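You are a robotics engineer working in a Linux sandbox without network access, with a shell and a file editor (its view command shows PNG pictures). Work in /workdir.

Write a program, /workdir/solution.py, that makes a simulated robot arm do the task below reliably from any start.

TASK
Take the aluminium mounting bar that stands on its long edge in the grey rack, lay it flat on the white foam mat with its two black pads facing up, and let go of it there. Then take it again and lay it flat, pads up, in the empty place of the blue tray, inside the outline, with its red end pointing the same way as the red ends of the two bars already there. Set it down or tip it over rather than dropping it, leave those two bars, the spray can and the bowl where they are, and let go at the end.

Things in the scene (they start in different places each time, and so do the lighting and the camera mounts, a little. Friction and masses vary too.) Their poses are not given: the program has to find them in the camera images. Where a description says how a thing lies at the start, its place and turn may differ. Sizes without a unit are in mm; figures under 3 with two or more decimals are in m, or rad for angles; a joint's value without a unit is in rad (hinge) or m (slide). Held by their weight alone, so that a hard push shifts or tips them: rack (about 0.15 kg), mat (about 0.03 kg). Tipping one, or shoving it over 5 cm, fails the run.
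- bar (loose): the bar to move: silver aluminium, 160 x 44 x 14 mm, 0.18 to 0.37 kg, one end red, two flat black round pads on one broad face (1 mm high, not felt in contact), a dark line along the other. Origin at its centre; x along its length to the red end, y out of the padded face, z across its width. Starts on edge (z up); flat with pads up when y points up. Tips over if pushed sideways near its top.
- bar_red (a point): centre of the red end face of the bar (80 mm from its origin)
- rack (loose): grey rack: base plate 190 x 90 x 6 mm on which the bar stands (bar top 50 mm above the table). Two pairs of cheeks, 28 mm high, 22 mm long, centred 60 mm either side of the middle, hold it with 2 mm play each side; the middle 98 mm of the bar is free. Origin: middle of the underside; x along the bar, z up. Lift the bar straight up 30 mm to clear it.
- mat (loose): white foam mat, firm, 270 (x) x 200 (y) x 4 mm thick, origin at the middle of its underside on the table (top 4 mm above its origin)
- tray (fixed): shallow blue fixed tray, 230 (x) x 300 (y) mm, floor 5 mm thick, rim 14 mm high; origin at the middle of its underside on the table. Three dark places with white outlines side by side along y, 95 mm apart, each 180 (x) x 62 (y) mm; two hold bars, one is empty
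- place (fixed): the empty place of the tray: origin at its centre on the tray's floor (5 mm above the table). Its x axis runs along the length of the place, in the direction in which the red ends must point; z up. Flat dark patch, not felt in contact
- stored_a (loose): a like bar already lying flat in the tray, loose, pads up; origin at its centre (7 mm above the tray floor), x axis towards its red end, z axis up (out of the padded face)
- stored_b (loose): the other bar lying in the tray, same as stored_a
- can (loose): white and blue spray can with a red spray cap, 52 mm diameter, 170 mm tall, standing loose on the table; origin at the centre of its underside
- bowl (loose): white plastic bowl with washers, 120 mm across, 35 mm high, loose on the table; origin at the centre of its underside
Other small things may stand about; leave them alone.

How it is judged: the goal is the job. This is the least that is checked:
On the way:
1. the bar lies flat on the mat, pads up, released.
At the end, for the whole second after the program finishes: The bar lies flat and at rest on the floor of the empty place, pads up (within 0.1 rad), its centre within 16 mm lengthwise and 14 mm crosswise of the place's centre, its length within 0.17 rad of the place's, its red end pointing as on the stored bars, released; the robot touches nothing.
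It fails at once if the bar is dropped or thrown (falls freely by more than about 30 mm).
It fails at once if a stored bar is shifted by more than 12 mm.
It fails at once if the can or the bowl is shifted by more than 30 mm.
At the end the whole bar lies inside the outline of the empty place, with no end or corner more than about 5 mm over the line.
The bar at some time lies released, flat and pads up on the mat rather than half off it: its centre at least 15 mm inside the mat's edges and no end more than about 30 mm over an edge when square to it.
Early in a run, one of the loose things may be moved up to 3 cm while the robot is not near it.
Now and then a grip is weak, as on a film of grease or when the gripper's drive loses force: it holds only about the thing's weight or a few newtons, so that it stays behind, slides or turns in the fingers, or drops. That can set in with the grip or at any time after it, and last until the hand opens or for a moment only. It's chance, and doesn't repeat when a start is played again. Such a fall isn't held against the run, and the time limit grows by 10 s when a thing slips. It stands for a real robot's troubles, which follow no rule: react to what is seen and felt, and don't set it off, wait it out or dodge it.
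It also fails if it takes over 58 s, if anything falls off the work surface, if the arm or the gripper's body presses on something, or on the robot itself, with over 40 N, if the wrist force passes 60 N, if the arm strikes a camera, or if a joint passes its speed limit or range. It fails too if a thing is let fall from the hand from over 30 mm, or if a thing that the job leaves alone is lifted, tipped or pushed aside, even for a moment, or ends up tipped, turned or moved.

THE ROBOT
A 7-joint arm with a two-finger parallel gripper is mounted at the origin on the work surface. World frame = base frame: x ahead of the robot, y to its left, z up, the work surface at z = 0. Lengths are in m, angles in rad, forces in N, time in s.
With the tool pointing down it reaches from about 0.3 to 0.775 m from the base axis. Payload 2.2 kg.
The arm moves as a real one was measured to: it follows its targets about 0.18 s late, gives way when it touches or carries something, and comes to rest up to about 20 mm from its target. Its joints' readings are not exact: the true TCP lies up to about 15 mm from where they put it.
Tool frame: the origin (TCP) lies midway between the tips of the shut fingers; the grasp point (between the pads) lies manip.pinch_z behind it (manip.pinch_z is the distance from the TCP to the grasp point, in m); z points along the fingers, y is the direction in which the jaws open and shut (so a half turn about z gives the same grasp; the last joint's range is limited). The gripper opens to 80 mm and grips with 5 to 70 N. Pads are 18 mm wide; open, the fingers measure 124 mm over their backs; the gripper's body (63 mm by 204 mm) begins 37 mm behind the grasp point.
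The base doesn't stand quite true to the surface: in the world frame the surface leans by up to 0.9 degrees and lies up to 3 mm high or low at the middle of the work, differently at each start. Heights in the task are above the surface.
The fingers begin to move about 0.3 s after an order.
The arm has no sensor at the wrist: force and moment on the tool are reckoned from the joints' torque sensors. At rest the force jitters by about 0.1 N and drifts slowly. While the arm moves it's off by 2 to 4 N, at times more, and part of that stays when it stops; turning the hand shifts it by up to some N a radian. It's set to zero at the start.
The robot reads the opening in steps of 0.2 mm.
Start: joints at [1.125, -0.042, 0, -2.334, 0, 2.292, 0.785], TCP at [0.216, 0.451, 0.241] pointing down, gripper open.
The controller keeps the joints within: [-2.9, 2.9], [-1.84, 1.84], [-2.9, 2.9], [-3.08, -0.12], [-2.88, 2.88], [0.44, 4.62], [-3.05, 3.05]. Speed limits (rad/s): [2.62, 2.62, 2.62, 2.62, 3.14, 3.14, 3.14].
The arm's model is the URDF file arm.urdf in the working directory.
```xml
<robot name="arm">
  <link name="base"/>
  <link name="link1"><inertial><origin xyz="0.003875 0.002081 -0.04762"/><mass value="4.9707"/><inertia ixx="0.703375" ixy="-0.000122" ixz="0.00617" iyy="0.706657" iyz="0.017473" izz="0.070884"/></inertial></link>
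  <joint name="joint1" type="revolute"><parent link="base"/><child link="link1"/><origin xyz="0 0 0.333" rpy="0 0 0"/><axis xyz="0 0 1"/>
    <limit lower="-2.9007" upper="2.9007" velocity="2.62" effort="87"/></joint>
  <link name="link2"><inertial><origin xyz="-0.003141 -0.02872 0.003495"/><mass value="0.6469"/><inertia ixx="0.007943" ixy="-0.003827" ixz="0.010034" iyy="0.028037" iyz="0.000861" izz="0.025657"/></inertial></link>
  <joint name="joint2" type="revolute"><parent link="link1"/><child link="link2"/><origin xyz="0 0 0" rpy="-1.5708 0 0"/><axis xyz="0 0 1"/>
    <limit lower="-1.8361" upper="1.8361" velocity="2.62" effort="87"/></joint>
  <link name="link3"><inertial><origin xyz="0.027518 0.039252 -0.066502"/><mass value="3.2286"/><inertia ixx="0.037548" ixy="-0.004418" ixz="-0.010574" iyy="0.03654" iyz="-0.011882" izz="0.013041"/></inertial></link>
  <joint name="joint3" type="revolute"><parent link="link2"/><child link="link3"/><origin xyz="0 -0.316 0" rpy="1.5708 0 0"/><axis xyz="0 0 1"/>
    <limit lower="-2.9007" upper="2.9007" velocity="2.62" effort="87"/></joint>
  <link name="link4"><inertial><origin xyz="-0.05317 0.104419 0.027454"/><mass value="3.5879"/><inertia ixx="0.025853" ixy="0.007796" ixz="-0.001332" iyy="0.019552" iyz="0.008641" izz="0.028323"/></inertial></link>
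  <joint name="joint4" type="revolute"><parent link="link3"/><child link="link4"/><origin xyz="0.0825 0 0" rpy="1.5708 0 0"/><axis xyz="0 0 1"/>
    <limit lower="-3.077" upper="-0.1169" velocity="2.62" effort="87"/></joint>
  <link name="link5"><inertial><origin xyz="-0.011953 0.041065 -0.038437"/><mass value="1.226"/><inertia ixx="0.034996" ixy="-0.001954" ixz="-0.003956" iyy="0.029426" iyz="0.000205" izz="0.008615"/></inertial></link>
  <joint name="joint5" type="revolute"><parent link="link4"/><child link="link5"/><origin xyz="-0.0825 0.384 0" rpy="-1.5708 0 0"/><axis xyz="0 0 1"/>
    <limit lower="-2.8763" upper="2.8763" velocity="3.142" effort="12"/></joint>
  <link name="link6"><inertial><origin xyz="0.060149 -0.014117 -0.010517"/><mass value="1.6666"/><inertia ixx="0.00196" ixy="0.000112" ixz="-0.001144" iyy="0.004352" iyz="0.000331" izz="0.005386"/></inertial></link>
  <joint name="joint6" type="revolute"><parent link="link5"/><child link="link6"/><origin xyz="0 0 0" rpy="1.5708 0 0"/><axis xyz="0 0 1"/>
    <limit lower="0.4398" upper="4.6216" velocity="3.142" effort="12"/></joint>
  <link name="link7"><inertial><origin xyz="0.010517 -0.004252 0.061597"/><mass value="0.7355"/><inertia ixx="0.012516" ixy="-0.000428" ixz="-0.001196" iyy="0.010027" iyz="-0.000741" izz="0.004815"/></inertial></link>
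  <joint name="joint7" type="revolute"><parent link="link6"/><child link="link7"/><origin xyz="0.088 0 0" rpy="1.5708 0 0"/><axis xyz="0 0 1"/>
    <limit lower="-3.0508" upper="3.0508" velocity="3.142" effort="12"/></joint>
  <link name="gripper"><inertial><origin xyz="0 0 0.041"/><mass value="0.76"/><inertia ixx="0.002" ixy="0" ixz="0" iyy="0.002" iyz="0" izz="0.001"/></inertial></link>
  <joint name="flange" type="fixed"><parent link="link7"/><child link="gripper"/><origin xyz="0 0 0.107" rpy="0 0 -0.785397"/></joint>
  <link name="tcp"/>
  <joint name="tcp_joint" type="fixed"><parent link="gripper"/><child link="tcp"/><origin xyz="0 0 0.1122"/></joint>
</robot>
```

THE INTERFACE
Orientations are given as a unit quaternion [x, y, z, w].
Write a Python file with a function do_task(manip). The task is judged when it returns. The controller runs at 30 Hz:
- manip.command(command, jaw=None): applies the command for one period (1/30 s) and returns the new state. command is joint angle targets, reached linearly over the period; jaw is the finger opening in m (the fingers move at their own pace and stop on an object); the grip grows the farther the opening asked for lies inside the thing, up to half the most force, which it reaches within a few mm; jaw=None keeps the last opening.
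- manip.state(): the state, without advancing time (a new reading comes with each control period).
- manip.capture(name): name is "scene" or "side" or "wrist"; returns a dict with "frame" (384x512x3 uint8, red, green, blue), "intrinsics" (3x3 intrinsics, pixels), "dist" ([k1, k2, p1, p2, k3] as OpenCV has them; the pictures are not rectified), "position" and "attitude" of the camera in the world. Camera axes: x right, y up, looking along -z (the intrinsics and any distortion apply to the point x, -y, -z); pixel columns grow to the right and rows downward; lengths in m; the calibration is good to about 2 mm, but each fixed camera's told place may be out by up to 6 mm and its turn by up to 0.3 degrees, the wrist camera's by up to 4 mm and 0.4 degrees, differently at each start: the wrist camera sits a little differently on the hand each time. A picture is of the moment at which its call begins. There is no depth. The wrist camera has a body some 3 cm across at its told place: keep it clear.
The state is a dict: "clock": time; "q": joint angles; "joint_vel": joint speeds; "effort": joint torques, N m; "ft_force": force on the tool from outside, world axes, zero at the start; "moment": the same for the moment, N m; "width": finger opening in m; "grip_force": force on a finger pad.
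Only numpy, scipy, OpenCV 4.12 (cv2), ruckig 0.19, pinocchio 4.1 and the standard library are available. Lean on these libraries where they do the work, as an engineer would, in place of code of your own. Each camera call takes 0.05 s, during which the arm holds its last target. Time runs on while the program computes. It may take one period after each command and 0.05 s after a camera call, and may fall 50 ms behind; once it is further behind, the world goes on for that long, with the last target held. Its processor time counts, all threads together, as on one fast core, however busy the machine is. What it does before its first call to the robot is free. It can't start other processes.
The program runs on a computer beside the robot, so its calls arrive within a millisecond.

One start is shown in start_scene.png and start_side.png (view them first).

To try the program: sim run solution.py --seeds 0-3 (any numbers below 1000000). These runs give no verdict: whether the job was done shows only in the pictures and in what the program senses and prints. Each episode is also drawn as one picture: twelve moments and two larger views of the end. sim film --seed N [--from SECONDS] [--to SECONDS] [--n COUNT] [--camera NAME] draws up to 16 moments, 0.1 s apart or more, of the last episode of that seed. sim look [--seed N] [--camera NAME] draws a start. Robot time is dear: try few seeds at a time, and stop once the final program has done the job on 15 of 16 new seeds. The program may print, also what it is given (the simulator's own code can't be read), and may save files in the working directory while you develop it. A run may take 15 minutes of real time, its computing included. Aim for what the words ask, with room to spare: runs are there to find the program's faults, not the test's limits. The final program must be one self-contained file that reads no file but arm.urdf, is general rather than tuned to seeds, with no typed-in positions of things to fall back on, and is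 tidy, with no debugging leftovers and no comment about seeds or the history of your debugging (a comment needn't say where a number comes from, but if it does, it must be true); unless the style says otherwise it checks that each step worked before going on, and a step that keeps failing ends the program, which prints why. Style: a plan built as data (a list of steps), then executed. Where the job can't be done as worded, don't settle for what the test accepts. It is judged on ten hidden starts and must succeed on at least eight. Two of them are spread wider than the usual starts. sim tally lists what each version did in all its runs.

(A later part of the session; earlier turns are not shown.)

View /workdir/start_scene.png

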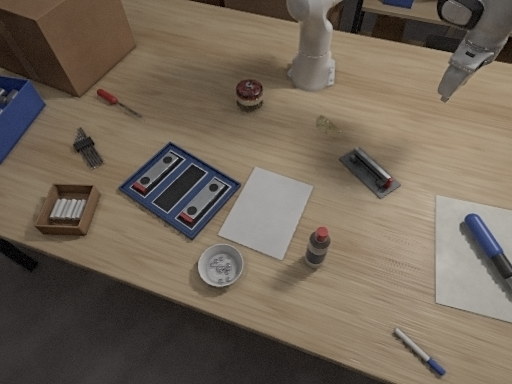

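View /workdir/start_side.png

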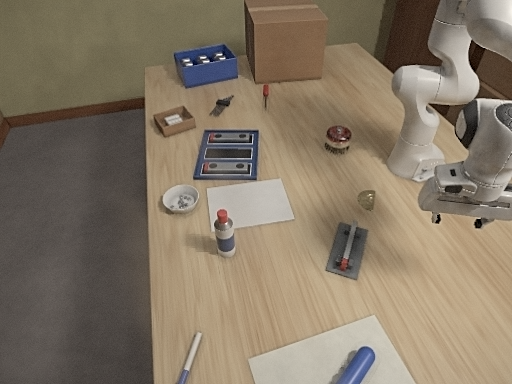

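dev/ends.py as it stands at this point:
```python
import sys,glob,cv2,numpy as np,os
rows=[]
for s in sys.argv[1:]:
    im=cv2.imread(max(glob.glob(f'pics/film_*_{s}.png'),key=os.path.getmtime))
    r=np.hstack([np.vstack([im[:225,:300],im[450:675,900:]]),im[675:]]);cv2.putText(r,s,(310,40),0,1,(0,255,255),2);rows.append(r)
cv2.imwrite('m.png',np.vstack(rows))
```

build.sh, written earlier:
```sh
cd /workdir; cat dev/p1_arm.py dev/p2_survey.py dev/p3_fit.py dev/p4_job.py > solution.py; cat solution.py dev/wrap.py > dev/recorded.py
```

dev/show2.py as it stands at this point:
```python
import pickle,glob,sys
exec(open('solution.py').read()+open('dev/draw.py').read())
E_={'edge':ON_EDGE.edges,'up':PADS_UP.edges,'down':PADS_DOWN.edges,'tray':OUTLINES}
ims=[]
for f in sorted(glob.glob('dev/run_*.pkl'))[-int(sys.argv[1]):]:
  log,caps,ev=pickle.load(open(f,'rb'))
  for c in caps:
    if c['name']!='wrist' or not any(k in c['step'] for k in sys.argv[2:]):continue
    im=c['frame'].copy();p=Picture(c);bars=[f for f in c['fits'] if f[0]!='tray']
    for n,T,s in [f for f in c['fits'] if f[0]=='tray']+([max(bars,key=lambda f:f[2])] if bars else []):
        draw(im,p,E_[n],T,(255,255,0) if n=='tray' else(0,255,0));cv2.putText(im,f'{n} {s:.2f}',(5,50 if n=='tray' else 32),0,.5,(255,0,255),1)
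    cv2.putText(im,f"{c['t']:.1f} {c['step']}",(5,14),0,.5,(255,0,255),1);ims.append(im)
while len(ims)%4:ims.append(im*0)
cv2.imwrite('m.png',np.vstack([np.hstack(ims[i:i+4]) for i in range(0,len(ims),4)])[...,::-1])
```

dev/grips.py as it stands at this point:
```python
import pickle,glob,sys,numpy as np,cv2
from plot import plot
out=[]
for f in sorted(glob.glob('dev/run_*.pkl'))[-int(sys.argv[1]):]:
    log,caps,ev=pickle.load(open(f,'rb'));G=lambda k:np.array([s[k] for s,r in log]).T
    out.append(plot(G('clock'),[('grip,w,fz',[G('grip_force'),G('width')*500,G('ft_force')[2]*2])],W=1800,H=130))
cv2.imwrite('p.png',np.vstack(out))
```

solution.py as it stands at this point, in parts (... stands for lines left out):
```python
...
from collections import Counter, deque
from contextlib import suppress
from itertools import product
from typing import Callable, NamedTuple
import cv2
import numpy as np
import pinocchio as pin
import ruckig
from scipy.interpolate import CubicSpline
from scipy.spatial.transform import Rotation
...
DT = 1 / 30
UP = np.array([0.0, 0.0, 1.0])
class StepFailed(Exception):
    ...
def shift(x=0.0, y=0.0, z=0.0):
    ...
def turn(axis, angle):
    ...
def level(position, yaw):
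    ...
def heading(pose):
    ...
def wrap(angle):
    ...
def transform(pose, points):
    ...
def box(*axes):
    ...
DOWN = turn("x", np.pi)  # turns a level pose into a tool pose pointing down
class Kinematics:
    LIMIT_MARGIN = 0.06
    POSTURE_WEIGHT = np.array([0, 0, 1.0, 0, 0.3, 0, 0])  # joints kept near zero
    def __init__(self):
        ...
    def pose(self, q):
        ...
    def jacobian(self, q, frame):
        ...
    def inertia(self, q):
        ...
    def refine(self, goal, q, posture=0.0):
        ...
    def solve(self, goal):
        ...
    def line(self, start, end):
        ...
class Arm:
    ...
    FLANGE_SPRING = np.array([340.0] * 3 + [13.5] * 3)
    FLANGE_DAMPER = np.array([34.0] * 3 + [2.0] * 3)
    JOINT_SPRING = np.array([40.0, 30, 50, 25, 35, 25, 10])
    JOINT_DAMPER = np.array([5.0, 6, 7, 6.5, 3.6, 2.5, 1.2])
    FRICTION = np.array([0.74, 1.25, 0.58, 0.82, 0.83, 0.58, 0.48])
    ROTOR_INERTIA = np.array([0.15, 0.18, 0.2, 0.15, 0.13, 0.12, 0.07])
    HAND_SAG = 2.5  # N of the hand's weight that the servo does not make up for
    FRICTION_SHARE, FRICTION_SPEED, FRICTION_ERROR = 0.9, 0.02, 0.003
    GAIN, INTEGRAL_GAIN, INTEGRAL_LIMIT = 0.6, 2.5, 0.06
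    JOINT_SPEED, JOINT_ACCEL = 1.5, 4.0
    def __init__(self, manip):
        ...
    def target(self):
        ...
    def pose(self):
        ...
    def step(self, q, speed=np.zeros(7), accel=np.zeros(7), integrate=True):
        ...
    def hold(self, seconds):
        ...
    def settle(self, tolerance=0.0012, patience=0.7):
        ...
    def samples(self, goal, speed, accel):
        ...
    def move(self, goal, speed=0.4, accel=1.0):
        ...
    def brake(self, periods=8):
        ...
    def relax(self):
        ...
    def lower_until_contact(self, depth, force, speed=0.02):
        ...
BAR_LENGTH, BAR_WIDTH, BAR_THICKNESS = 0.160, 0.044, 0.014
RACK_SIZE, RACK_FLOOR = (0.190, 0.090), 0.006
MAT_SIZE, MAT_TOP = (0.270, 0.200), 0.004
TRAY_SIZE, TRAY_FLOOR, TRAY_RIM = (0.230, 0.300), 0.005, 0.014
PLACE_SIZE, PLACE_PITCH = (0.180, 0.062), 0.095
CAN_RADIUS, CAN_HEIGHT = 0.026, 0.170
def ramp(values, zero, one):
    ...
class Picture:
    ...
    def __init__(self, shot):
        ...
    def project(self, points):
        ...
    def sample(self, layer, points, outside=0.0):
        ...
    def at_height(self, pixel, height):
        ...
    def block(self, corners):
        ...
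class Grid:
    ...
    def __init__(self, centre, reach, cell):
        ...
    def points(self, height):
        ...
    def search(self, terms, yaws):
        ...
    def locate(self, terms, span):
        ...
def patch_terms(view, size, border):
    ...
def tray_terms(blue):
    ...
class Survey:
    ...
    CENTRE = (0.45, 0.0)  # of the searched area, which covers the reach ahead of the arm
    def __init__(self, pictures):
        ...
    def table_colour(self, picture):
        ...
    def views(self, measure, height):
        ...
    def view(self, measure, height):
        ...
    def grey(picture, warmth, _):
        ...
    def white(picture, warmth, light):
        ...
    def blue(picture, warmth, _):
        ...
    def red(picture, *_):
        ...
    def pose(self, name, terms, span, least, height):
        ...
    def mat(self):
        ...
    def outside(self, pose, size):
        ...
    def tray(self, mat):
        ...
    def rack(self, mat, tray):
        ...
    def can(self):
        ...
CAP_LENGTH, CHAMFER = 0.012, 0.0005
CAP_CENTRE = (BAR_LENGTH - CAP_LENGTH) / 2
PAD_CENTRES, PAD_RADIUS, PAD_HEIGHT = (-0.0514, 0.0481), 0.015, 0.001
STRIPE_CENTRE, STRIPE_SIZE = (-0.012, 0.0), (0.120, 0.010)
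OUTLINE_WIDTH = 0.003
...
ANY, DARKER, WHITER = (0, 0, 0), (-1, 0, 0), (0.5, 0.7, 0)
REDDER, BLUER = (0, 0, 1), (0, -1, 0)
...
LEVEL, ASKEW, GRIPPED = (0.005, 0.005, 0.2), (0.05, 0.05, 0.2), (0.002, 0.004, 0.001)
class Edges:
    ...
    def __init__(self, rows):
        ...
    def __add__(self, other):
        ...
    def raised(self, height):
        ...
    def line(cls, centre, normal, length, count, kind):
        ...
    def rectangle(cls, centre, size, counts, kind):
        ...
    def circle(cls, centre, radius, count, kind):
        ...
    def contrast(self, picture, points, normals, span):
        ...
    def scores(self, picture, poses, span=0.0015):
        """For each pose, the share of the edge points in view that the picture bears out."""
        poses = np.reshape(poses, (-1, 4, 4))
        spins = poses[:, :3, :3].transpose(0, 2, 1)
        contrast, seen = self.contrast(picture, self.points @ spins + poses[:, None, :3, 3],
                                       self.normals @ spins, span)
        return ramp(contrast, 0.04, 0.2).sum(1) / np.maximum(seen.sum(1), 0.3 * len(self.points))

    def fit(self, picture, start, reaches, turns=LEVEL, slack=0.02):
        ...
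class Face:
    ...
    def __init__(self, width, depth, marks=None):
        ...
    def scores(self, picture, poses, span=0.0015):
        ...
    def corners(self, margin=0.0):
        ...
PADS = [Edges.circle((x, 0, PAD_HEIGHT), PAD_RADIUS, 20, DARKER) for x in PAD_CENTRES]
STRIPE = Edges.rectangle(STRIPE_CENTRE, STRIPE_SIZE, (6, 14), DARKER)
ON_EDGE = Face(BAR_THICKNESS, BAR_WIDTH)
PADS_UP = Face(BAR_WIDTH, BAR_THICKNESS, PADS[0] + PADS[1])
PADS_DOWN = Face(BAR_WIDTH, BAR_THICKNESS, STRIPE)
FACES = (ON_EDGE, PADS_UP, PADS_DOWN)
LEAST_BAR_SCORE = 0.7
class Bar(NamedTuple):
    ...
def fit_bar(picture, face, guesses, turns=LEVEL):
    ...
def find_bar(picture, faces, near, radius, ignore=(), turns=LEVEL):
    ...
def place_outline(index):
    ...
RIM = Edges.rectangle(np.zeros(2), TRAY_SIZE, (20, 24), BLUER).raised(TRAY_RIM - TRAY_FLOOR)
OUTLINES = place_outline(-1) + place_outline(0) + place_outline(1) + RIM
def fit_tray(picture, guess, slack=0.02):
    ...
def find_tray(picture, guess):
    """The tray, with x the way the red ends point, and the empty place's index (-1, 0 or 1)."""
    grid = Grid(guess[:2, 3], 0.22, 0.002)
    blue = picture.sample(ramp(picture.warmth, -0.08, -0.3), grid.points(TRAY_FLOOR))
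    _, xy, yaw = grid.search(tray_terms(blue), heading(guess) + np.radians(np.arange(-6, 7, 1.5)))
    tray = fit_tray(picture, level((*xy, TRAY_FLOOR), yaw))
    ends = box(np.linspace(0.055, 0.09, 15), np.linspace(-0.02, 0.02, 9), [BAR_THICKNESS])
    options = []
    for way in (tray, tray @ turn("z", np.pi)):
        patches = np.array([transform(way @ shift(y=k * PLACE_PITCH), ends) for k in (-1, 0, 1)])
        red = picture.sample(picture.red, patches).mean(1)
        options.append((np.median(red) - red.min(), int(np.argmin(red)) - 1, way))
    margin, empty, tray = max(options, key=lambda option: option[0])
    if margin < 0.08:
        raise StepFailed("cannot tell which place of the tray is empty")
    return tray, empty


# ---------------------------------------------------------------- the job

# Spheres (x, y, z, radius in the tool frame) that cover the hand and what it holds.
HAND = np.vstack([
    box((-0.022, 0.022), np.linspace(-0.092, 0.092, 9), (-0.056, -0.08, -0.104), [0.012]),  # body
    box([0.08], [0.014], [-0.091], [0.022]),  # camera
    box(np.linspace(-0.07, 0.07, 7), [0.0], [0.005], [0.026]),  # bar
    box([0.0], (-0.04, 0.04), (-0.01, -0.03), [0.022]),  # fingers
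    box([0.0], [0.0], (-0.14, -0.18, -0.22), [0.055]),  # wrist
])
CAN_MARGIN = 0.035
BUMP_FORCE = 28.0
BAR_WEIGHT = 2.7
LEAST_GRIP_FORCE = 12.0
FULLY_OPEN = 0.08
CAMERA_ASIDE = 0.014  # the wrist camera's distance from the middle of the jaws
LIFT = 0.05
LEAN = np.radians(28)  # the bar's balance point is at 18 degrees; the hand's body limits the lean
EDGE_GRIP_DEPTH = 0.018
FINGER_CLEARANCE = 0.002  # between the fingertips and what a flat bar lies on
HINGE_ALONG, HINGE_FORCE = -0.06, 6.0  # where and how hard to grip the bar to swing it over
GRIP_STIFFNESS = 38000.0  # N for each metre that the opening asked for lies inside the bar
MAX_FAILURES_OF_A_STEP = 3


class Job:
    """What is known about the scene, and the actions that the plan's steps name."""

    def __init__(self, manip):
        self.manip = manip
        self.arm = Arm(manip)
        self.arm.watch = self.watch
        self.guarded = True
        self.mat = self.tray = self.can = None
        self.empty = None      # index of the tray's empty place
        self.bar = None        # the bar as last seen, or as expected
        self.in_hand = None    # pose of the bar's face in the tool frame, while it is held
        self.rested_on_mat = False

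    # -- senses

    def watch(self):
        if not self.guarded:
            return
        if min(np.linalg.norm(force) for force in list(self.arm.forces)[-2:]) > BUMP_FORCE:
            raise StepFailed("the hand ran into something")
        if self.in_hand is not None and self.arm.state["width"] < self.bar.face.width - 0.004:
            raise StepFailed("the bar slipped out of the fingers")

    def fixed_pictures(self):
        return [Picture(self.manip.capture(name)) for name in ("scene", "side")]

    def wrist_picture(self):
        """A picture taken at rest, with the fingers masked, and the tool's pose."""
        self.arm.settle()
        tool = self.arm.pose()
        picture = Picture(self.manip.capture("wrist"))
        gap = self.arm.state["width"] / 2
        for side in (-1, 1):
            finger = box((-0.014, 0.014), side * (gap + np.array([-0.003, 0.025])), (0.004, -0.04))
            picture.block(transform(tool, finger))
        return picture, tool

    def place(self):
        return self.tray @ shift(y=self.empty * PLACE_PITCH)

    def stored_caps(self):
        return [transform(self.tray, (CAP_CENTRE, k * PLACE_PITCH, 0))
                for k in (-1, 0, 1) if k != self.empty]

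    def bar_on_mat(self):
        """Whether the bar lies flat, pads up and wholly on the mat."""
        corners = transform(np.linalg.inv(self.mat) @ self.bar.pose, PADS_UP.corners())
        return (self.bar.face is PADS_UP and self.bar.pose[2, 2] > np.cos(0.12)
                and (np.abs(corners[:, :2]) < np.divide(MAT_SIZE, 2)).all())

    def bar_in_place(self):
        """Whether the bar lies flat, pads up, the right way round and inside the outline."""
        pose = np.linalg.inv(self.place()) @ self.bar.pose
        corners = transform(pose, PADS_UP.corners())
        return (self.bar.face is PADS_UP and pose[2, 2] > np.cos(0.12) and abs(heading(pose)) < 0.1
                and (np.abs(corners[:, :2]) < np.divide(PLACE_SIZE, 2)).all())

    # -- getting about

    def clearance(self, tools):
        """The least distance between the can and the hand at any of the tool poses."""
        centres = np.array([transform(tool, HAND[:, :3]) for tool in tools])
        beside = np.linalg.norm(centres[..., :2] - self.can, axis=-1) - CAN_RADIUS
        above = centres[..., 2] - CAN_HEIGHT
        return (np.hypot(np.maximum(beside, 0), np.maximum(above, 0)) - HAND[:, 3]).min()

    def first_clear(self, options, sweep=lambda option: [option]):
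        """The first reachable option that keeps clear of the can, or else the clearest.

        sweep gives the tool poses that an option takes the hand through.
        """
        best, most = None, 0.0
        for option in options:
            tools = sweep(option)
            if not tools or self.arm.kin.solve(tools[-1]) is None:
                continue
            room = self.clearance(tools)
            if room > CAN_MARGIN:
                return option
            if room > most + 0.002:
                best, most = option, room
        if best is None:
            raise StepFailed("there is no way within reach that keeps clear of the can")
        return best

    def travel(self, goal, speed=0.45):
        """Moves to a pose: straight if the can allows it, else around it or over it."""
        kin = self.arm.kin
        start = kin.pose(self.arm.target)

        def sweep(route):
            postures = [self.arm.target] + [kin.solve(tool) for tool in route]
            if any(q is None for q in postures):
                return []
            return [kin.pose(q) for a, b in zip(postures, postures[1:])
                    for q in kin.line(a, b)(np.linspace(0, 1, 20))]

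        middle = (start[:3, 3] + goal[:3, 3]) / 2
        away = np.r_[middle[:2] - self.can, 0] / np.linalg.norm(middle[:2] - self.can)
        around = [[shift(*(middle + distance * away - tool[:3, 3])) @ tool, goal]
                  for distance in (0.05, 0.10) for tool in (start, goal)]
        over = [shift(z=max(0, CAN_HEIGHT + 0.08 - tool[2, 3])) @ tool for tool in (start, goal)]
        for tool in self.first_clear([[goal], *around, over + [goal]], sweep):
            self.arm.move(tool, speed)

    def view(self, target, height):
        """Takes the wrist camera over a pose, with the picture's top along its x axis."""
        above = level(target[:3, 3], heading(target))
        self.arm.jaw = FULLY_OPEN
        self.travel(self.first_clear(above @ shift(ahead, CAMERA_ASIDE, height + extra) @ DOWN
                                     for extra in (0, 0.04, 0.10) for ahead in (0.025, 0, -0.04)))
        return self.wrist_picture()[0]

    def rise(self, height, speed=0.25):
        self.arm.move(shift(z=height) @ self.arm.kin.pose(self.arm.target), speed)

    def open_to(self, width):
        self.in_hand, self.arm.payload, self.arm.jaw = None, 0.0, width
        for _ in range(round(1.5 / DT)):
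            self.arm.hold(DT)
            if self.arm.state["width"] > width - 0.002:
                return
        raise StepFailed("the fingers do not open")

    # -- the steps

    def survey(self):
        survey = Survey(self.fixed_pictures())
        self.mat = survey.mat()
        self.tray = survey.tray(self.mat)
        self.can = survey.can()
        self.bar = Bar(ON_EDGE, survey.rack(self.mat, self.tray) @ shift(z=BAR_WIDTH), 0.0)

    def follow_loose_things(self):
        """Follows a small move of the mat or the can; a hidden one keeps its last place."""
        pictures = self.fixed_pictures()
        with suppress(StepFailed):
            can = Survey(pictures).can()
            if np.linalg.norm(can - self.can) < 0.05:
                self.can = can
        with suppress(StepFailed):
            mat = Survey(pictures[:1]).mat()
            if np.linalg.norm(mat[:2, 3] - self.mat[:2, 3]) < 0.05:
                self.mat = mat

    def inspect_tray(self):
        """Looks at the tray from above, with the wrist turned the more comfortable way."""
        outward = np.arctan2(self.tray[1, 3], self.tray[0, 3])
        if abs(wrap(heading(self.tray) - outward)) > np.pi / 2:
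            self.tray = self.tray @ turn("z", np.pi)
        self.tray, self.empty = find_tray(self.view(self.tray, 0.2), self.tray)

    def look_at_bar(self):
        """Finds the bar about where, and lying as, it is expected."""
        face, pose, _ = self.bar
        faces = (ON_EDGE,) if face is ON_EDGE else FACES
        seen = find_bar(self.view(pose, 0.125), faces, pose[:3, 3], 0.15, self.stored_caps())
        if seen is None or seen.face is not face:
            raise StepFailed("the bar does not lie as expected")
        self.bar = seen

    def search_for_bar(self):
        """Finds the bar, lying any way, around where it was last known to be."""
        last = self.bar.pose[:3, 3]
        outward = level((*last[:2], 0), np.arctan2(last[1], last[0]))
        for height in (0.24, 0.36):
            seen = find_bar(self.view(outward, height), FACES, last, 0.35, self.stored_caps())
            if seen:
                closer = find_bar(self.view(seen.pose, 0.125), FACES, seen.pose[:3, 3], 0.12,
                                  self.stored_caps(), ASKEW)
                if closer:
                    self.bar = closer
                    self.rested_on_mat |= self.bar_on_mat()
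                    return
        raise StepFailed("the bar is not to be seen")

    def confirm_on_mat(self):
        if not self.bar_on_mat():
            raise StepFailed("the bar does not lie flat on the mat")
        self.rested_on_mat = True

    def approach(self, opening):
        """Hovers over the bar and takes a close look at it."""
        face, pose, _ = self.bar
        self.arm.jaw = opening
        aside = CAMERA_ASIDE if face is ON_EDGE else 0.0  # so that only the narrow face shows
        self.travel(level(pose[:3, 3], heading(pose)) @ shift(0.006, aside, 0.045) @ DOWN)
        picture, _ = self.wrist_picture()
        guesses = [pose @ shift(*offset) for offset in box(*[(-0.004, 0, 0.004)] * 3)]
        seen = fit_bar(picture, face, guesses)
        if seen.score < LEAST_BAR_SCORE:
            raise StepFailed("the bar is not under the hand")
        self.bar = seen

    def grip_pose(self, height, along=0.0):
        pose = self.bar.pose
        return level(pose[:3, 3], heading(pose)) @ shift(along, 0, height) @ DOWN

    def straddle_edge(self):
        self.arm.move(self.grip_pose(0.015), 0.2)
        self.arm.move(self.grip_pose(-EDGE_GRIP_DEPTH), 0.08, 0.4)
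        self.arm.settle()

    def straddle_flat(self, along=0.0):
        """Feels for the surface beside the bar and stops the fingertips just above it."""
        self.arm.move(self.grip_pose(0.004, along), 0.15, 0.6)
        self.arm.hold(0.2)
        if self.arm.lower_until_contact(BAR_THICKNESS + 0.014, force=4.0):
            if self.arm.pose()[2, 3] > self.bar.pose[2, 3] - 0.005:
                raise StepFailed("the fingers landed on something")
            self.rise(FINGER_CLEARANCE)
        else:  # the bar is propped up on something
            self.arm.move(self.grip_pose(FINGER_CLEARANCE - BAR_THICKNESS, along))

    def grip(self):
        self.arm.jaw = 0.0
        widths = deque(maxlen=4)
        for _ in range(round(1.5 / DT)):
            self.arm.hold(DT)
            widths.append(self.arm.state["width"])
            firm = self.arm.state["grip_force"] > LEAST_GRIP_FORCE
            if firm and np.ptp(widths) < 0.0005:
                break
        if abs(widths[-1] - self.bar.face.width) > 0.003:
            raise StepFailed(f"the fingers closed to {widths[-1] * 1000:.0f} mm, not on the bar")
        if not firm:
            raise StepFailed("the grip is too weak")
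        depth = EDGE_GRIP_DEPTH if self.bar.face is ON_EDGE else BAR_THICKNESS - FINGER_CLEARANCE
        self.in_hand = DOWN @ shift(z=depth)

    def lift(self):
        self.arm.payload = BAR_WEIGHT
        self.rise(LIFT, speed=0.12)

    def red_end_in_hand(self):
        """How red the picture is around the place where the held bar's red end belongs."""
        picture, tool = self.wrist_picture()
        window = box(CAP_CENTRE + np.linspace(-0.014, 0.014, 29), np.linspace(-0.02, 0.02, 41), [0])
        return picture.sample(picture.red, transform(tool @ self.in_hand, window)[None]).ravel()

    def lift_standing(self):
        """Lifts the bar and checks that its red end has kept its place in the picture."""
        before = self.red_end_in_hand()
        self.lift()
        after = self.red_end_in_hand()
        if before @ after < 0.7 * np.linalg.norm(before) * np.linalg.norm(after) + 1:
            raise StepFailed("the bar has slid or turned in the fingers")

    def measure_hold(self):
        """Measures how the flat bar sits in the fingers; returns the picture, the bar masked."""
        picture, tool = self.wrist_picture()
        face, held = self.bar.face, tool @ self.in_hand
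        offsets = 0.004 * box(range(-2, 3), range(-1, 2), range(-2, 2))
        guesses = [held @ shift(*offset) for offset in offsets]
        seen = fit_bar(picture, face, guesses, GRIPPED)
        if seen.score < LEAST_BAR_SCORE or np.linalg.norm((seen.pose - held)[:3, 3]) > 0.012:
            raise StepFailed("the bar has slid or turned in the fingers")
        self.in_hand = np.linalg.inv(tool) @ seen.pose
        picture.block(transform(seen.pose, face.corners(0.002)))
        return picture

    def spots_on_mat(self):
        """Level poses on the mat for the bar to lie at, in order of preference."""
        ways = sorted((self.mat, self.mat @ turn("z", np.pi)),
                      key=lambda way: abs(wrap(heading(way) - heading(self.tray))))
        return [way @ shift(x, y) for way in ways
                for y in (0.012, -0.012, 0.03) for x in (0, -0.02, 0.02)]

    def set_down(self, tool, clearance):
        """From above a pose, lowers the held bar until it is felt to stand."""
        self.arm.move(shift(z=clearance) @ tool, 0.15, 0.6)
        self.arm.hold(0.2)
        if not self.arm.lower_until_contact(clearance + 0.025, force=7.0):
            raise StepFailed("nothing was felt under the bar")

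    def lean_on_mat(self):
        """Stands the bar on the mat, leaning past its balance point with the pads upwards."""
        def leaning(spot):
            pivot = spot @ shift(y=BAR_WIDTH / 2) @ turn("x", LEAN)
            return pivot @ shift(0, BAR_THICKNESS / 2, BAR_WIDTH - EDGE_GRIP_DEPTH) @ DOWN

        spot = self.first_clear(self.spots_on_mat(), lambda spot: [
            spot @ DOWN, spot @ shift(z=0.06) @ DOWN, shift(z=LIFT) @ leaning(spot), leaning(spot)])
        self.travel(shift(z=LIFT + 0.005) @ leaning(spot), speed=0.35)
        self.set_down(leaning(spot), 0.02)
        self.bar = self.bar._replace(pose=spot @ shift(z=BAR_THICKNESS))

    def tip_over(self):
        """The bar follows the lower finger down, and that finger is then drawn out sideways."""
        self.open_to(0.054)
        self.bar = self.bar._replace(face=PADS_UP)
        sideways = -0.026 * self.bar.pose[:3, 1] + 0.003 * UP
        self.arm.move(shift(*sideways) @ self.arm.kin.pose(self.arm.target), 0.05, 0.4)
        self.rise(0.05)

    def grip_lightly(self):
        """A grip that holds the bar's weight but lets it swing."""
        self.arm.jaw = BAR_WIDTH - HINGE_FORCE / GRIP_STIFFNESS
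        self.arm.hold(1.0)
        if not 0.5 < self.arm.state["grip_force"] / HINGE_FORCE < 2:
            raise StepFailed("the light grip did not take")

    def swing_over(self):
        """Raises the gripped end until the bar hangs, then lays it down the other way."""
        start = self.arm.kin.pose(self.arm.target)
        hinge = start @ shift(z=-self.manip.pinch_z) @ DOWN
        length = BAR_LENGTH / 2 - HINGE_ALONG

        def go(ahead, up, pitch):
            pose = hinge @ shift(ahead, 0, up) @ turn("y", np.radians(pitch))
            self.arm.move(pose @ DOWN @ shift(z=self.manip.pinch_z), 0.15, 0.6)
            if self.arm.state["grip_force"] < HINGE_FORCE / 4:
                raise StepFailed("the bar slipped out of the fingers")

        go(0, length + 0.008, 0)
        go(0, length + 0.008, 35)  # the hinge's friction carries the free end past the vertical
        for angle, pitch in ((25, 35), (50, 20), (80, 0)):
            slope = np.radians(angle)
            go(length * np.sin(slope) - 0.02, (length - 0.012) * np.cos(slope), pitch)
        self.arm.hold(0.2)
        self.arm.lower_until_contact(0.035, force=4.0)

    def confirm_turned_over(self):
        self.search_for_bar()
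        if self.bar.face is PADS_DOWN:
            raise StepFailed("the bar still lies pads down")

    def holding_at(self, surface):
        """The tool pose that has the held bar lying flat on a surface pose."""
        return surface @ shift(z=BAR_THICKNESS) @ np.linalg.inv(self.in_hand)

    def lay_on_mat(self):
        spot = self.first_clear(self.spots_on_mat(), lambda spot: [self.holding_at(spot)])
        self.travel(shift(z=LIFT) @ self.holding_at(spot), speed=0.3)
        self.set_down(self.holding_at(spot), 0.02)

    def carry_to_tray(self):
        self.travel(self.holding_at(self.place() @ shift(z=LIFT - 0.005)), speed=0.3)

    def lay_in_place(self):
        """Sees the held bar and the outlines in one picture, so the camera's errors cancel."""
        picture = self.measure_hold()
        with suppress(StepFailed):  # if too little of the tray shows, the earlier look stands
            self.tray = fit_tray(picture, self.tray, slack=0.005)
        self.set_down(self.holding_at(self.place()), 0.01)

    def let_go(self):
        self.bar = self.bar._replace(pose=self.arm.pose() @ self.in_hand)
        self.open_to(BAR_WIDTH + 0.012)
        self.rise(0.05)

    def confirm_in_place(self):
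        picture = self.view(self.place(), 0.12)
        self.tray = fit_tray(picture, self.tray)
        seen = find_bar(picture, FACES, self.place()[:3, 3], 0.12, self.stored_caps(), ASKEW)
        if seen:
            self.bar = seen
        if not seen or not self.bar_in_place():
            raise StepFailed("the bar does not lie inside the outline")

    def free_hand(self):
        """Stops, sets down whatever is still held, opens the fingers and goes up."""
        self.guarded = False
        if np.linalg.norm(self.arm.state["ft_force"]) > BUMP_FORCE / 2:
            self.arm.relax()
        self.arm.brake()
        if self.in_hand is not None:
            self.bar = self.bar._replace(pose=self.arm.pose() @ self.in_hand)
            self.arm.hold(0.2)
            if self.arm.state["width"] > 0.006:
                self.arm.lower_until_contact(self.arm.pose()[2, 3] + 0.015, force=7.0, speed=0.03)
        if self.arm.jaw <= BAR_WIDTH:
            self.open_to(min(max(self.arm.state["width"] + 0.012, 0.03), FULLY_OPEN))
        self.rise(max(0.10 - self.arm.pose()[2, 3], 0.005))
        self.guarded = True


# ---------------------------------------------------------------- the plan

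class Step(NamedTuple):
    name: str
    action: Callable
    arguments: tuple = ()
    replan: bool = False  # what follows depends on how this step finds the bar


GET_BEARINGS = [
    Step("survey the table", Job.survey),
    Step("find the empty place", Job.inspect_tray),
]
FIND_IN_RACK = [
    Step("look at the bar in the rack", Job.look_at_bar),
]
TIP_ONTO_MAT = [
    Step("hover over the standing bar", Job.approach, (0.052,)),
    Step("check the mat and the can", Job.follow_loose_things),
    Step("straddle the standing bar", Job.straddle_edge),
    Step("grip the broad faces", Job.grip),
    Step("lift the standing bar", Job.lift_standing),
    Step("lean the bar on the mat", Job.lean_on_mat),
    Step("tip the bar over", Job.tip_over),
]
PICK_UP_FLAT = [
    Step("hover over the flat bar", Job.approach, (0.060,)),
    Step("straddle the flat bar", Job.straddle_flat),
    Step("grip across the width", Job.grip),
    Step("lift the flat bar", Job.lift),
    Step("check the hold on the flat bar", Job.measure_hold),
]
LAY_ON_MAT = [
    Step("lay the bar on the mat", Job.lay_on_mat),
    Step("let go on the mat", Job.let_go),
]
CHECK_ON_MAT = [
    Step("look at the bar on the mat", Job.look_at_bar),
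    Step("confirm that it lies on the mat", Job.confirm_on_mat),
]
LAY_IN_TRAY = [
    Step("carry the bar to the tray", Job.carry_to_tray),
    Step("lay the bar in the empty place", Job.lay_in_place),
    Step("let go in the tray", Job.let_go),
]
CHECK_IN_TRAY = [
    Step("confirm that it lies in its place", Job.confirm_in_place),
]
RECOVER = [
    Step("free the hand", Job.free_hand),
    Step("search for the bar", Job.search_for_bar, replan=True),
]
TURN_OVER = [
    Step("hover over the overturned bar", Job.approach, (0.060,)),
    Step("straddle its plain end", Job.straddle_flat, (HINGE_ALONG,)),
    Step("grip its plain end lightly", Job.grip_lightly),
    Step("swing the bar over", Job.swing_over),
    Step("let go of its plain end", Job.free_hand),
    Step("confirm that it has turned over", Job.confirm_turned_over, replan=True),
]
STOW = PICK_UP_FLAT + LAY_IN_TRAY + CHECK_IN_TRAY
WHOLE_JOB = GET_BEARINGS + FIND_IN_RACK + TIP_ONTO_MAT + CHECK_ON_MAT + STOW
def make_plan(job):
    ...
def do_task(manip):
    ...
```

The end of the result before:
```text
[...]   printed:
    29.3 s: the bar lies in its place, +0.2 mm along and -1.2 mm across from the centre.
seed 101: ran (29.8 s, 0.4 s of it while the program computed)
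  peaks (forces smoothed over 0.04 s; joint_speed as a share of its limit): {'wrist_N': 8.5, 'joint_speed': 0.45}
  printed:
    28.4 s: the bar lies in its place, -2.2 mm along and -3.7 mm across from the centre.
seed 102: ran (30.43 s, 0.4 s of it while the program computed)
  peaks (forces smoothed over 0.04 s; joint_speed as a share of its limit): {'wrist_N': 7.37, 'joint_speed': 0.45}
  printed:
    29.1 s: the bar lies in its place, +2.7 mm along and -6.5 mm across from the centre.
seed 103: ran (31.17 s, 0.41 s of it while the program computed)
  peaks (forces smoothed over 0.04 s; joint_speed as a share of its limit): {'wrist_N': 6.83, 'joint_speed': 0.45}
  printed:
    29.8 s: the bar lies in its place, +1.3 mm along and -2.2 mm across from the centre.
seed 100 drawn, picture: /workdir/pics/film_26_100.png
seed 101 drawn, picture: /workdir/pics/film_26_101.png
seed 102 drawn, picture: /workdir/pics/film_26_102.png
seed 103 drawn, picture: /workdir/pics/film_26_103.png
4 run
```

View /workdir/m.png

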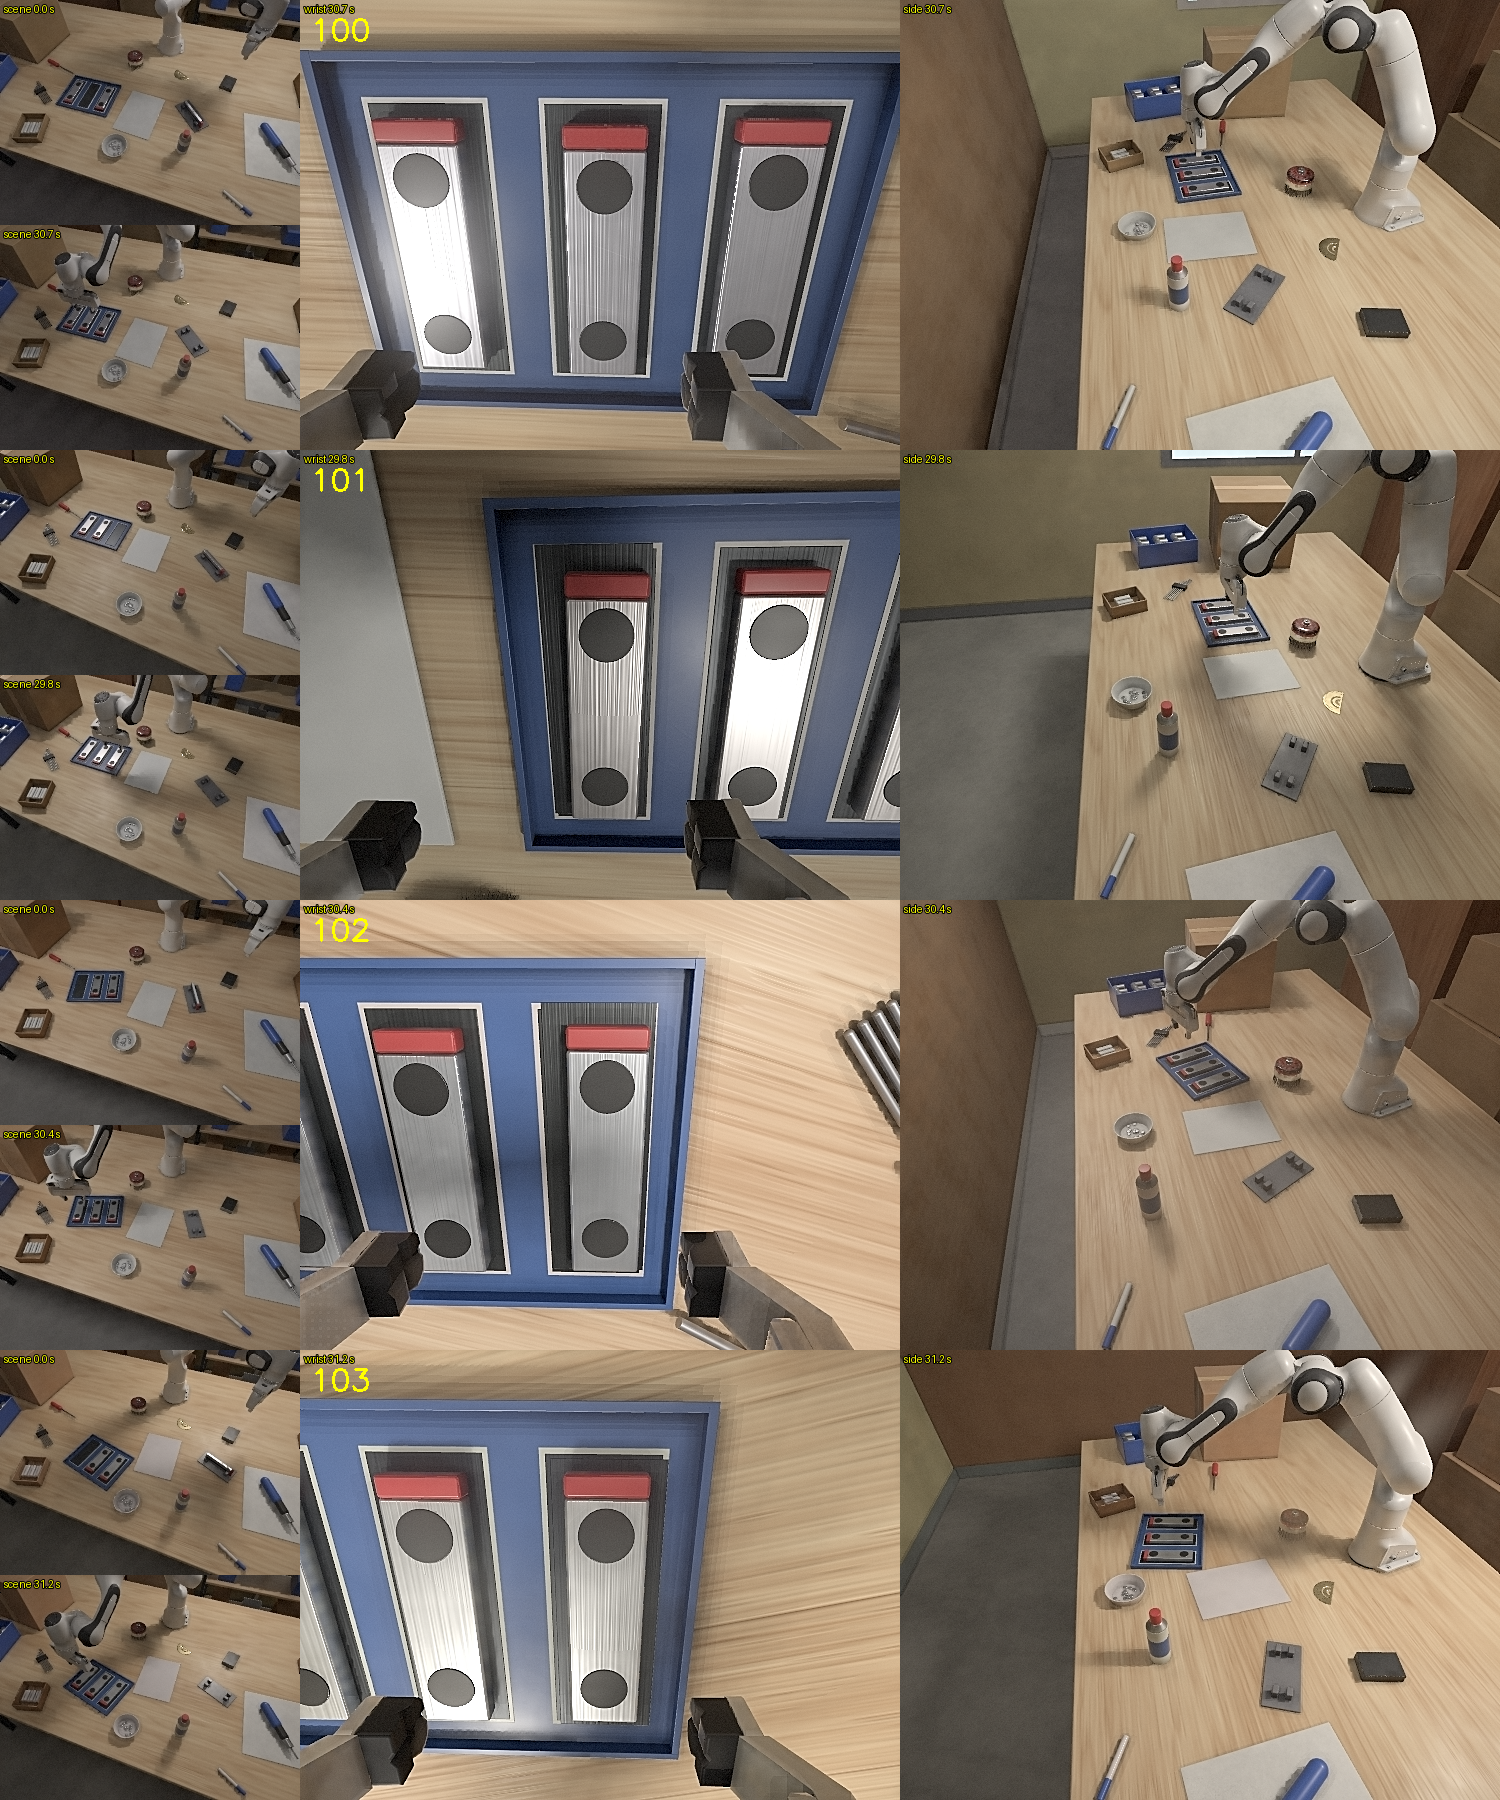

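```bash
cd /workdir; cat > dev/t5.py <<'E'
import pickle,glob
exec(open('solution.py').read()+open('dev/draw.py').read());K=Kinematics()
for f in sorted(glob.glob('dev/run_*.pkl')):
    log,caps,ev=pickle.load(open(f,'rb'));fin=''
    for c in caps:
        if c['step'].startswith('find the e'): tray,e=find_tray(Picture(c),c['fits'][0][1])
        if c['step'].startswith('lay the bar in'):
            p=Picture(c);tool=K.pose(c['q'])
            for side in(-1,1):p.block(transform(tool,box((-0.014, 0.014), side * (.022 + np.array([-0.003, 0.025])), (0.004, -0.04))))
            p.block(transform(c['fits'][0][1],PADS_UP.corners(.002)))
            T=OUTLINES.fit(p,tray,(0.007, 0.005, 0.003, 0.002, 0.0015),LEVEL,.005)
            cc,seen=OUTLINES.contrast(p,transform(T,OUTLINES.points)[None],OUTLINES.normals@T[:3,:3].T,.0015)
            S=shift(y=e*.095);print(e,'seen',seen.sum(),'good',ramp(cc,.04,.2).sum().round(),'score',OUTLINES.scores(p,T).round(2),'shift',desc(np.linalg.inv(tray@S)@T@S),'tray tilt',desc(tray)[-18:])
E
python3 dev/t5.py
```

```text
0 seen 104 good 87.0 score [0.77] shift [-2.1  2.9 -0.5] [ 0.4 -0.4  0.3] tray tilt  -0.3  -0.7 -11. ]
1 seen 96 good 85.0 score [0.75] shift [0.2 5.8 1.3] [-0.1 -0.2  0.3] tray tilt ] [-1.1 -0.2 -4.3]
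0 seen 95 good 85.0 score [0.75] shift [-0.4  4.3 -0.9] [-0.4  0.   0.4] tray tilt ] [-1.   0.2 -1.5]
1 seen 85 good 76.0 score [0.67] shift [ 1.3  6.3 -0.1] [-0.3 -0.2  0.4] tray tilt ] [-0.6 -0.6  4.5]
-1 seen 49 good 49.0 score [0.43] shift [-1.7  3.6 -2.1] [-0.   0.   0.2] tray tilt ] [-1.3 -0.7 15.8]
1 seen 77 good 74.0 score [0.66] shift [2.6 6.1 0.7] [ 0.  -0.2  0.4] tray tilt ] [-0.6 -0.5  2.2]
0 seen 96 good 88.0 score [0.78] shift [ 0.4  3.9 -0.7] [-0.1  0.2  0.2] tray tilt ] [-0.8  0.2 10.1]
-1 seen 69 good 69.0 score [0.61] shift [-1.4  4.  -3.2] [0.  0.1 0.2] tray tilt ] [-1.  -0.3 11.7]
-1 seen 69 good 38.0 score [0.34] shift [-2.3  4.4 -2.8] [0.1 0.1 0.2] tray tilt ] [-1.4 -0.4 -2.8]
-1 seen 60 good 60.0 score [0.53] shift [-2.1  4.1 -2.5] [0.  0.  0.3] tray tilt ] [-1.6 -0.   9.7]
-1 seen 69 good 69.0 score [0.61] shift [-2.4  2.8 -2.8] [-0.   0.   0.4] tray tilt ] [-0.8  0.2 15. ]
1 seen 74 good 62.0 score [0.55] shift [1.9 7.  0.8] [-0.2 -0.2  0.4] tray tilt ] [-1.7 -0.4  9.9]
0 seen 82 good 82.0 score [0.73] shift [-1.5  4.3 -0.1] [-0.1 -0.3  0.4] tray tilt ] [-1.1 -1.   0.2]
0 seen 86 good 86.0 score [0.76] shift [-1.   3.9 -0.1] [-0.  -0.3  0.3] tray tilt ] [-1.2 -1.  -1.6]
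```

```bash
cd /workdir; python3 - <<'E'
s=open('dev/p3_fit.py').read()
s=s.replace("        return ramp(contrast, 0.04, 0.2).sum(1) / np.maximum(seen.sum(1), 0.3 * len(self.points))","        enough = min(0.3 * len(self.points), 40)\n        return ramp(contrast, 0.04, 0.2).sum(1) / np.maximum(seen.sum(1), enough)")
open('dev/p3_fit.py','w').write(s)
E
sh dev/build.sh; python3 dev/t5.py | cut -c1-40 | sort -k7 | head -3; md5sum solution.py; sim run solution.py --seeds 200-203 | grep -v "drawn\|printed:"; python3 dev/ends.py 200 201 202 203
```

View /workdir/m.png

```text
-1 seen 69 good 38.0 score [0.55] shift 
0 seen 104 good 87.0 score [0.84] shift 
1 seen 74 good 62.0 score [0.84] shift [
9ca861da6399060377b4bb9d1b9db2cb  solution.py
seed 200: ran (29.93 s, 0.3 s of it while the program computed)
  peaks (forces smoothed over 0.04 s; joint_speed as a share of its limit): {'wrist_N': 7.12, 'joint_speed': 0.45}
    28.5 s: the bar lies in its place, -0.4 mm along and -1.4 mm across from the centre.
seed 201: ran (30.9 s, 0.37 s of it while the program computed)
  peaks (forces smoothed over 0.04 s; joint_speed as a share of its limit): {'wrist_N': 9.9, 'joint_speed': 0.46}
    29.5 s: the bar lies in its place, +2.3 mm along and -2.1 mm across from the centre.
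seed 202: ran (30.29 s, 0.29 s of it while the program computed)
  peaks (forces smoothed over 0.04 s; joint_speed as a share of its limit): {'wrist_N': 8.09, 'joint_speed': 0.43}
    28.9 s: the bar lies in its place, +0.7 mm along and -2.0 mm across from the centre.
seed 203: ran (29.8 s, 0.4 s of it while the program computed)
  peaks (forces smoothed over 0.04 s; joint_speed as a share of its limit): {'wrist_N': 6.43, 'joint_speed': 0.43}
    28.4 s: the bar lies in its place, +0.2 mm along and -1.7 mm across from the centre.
4 run
```

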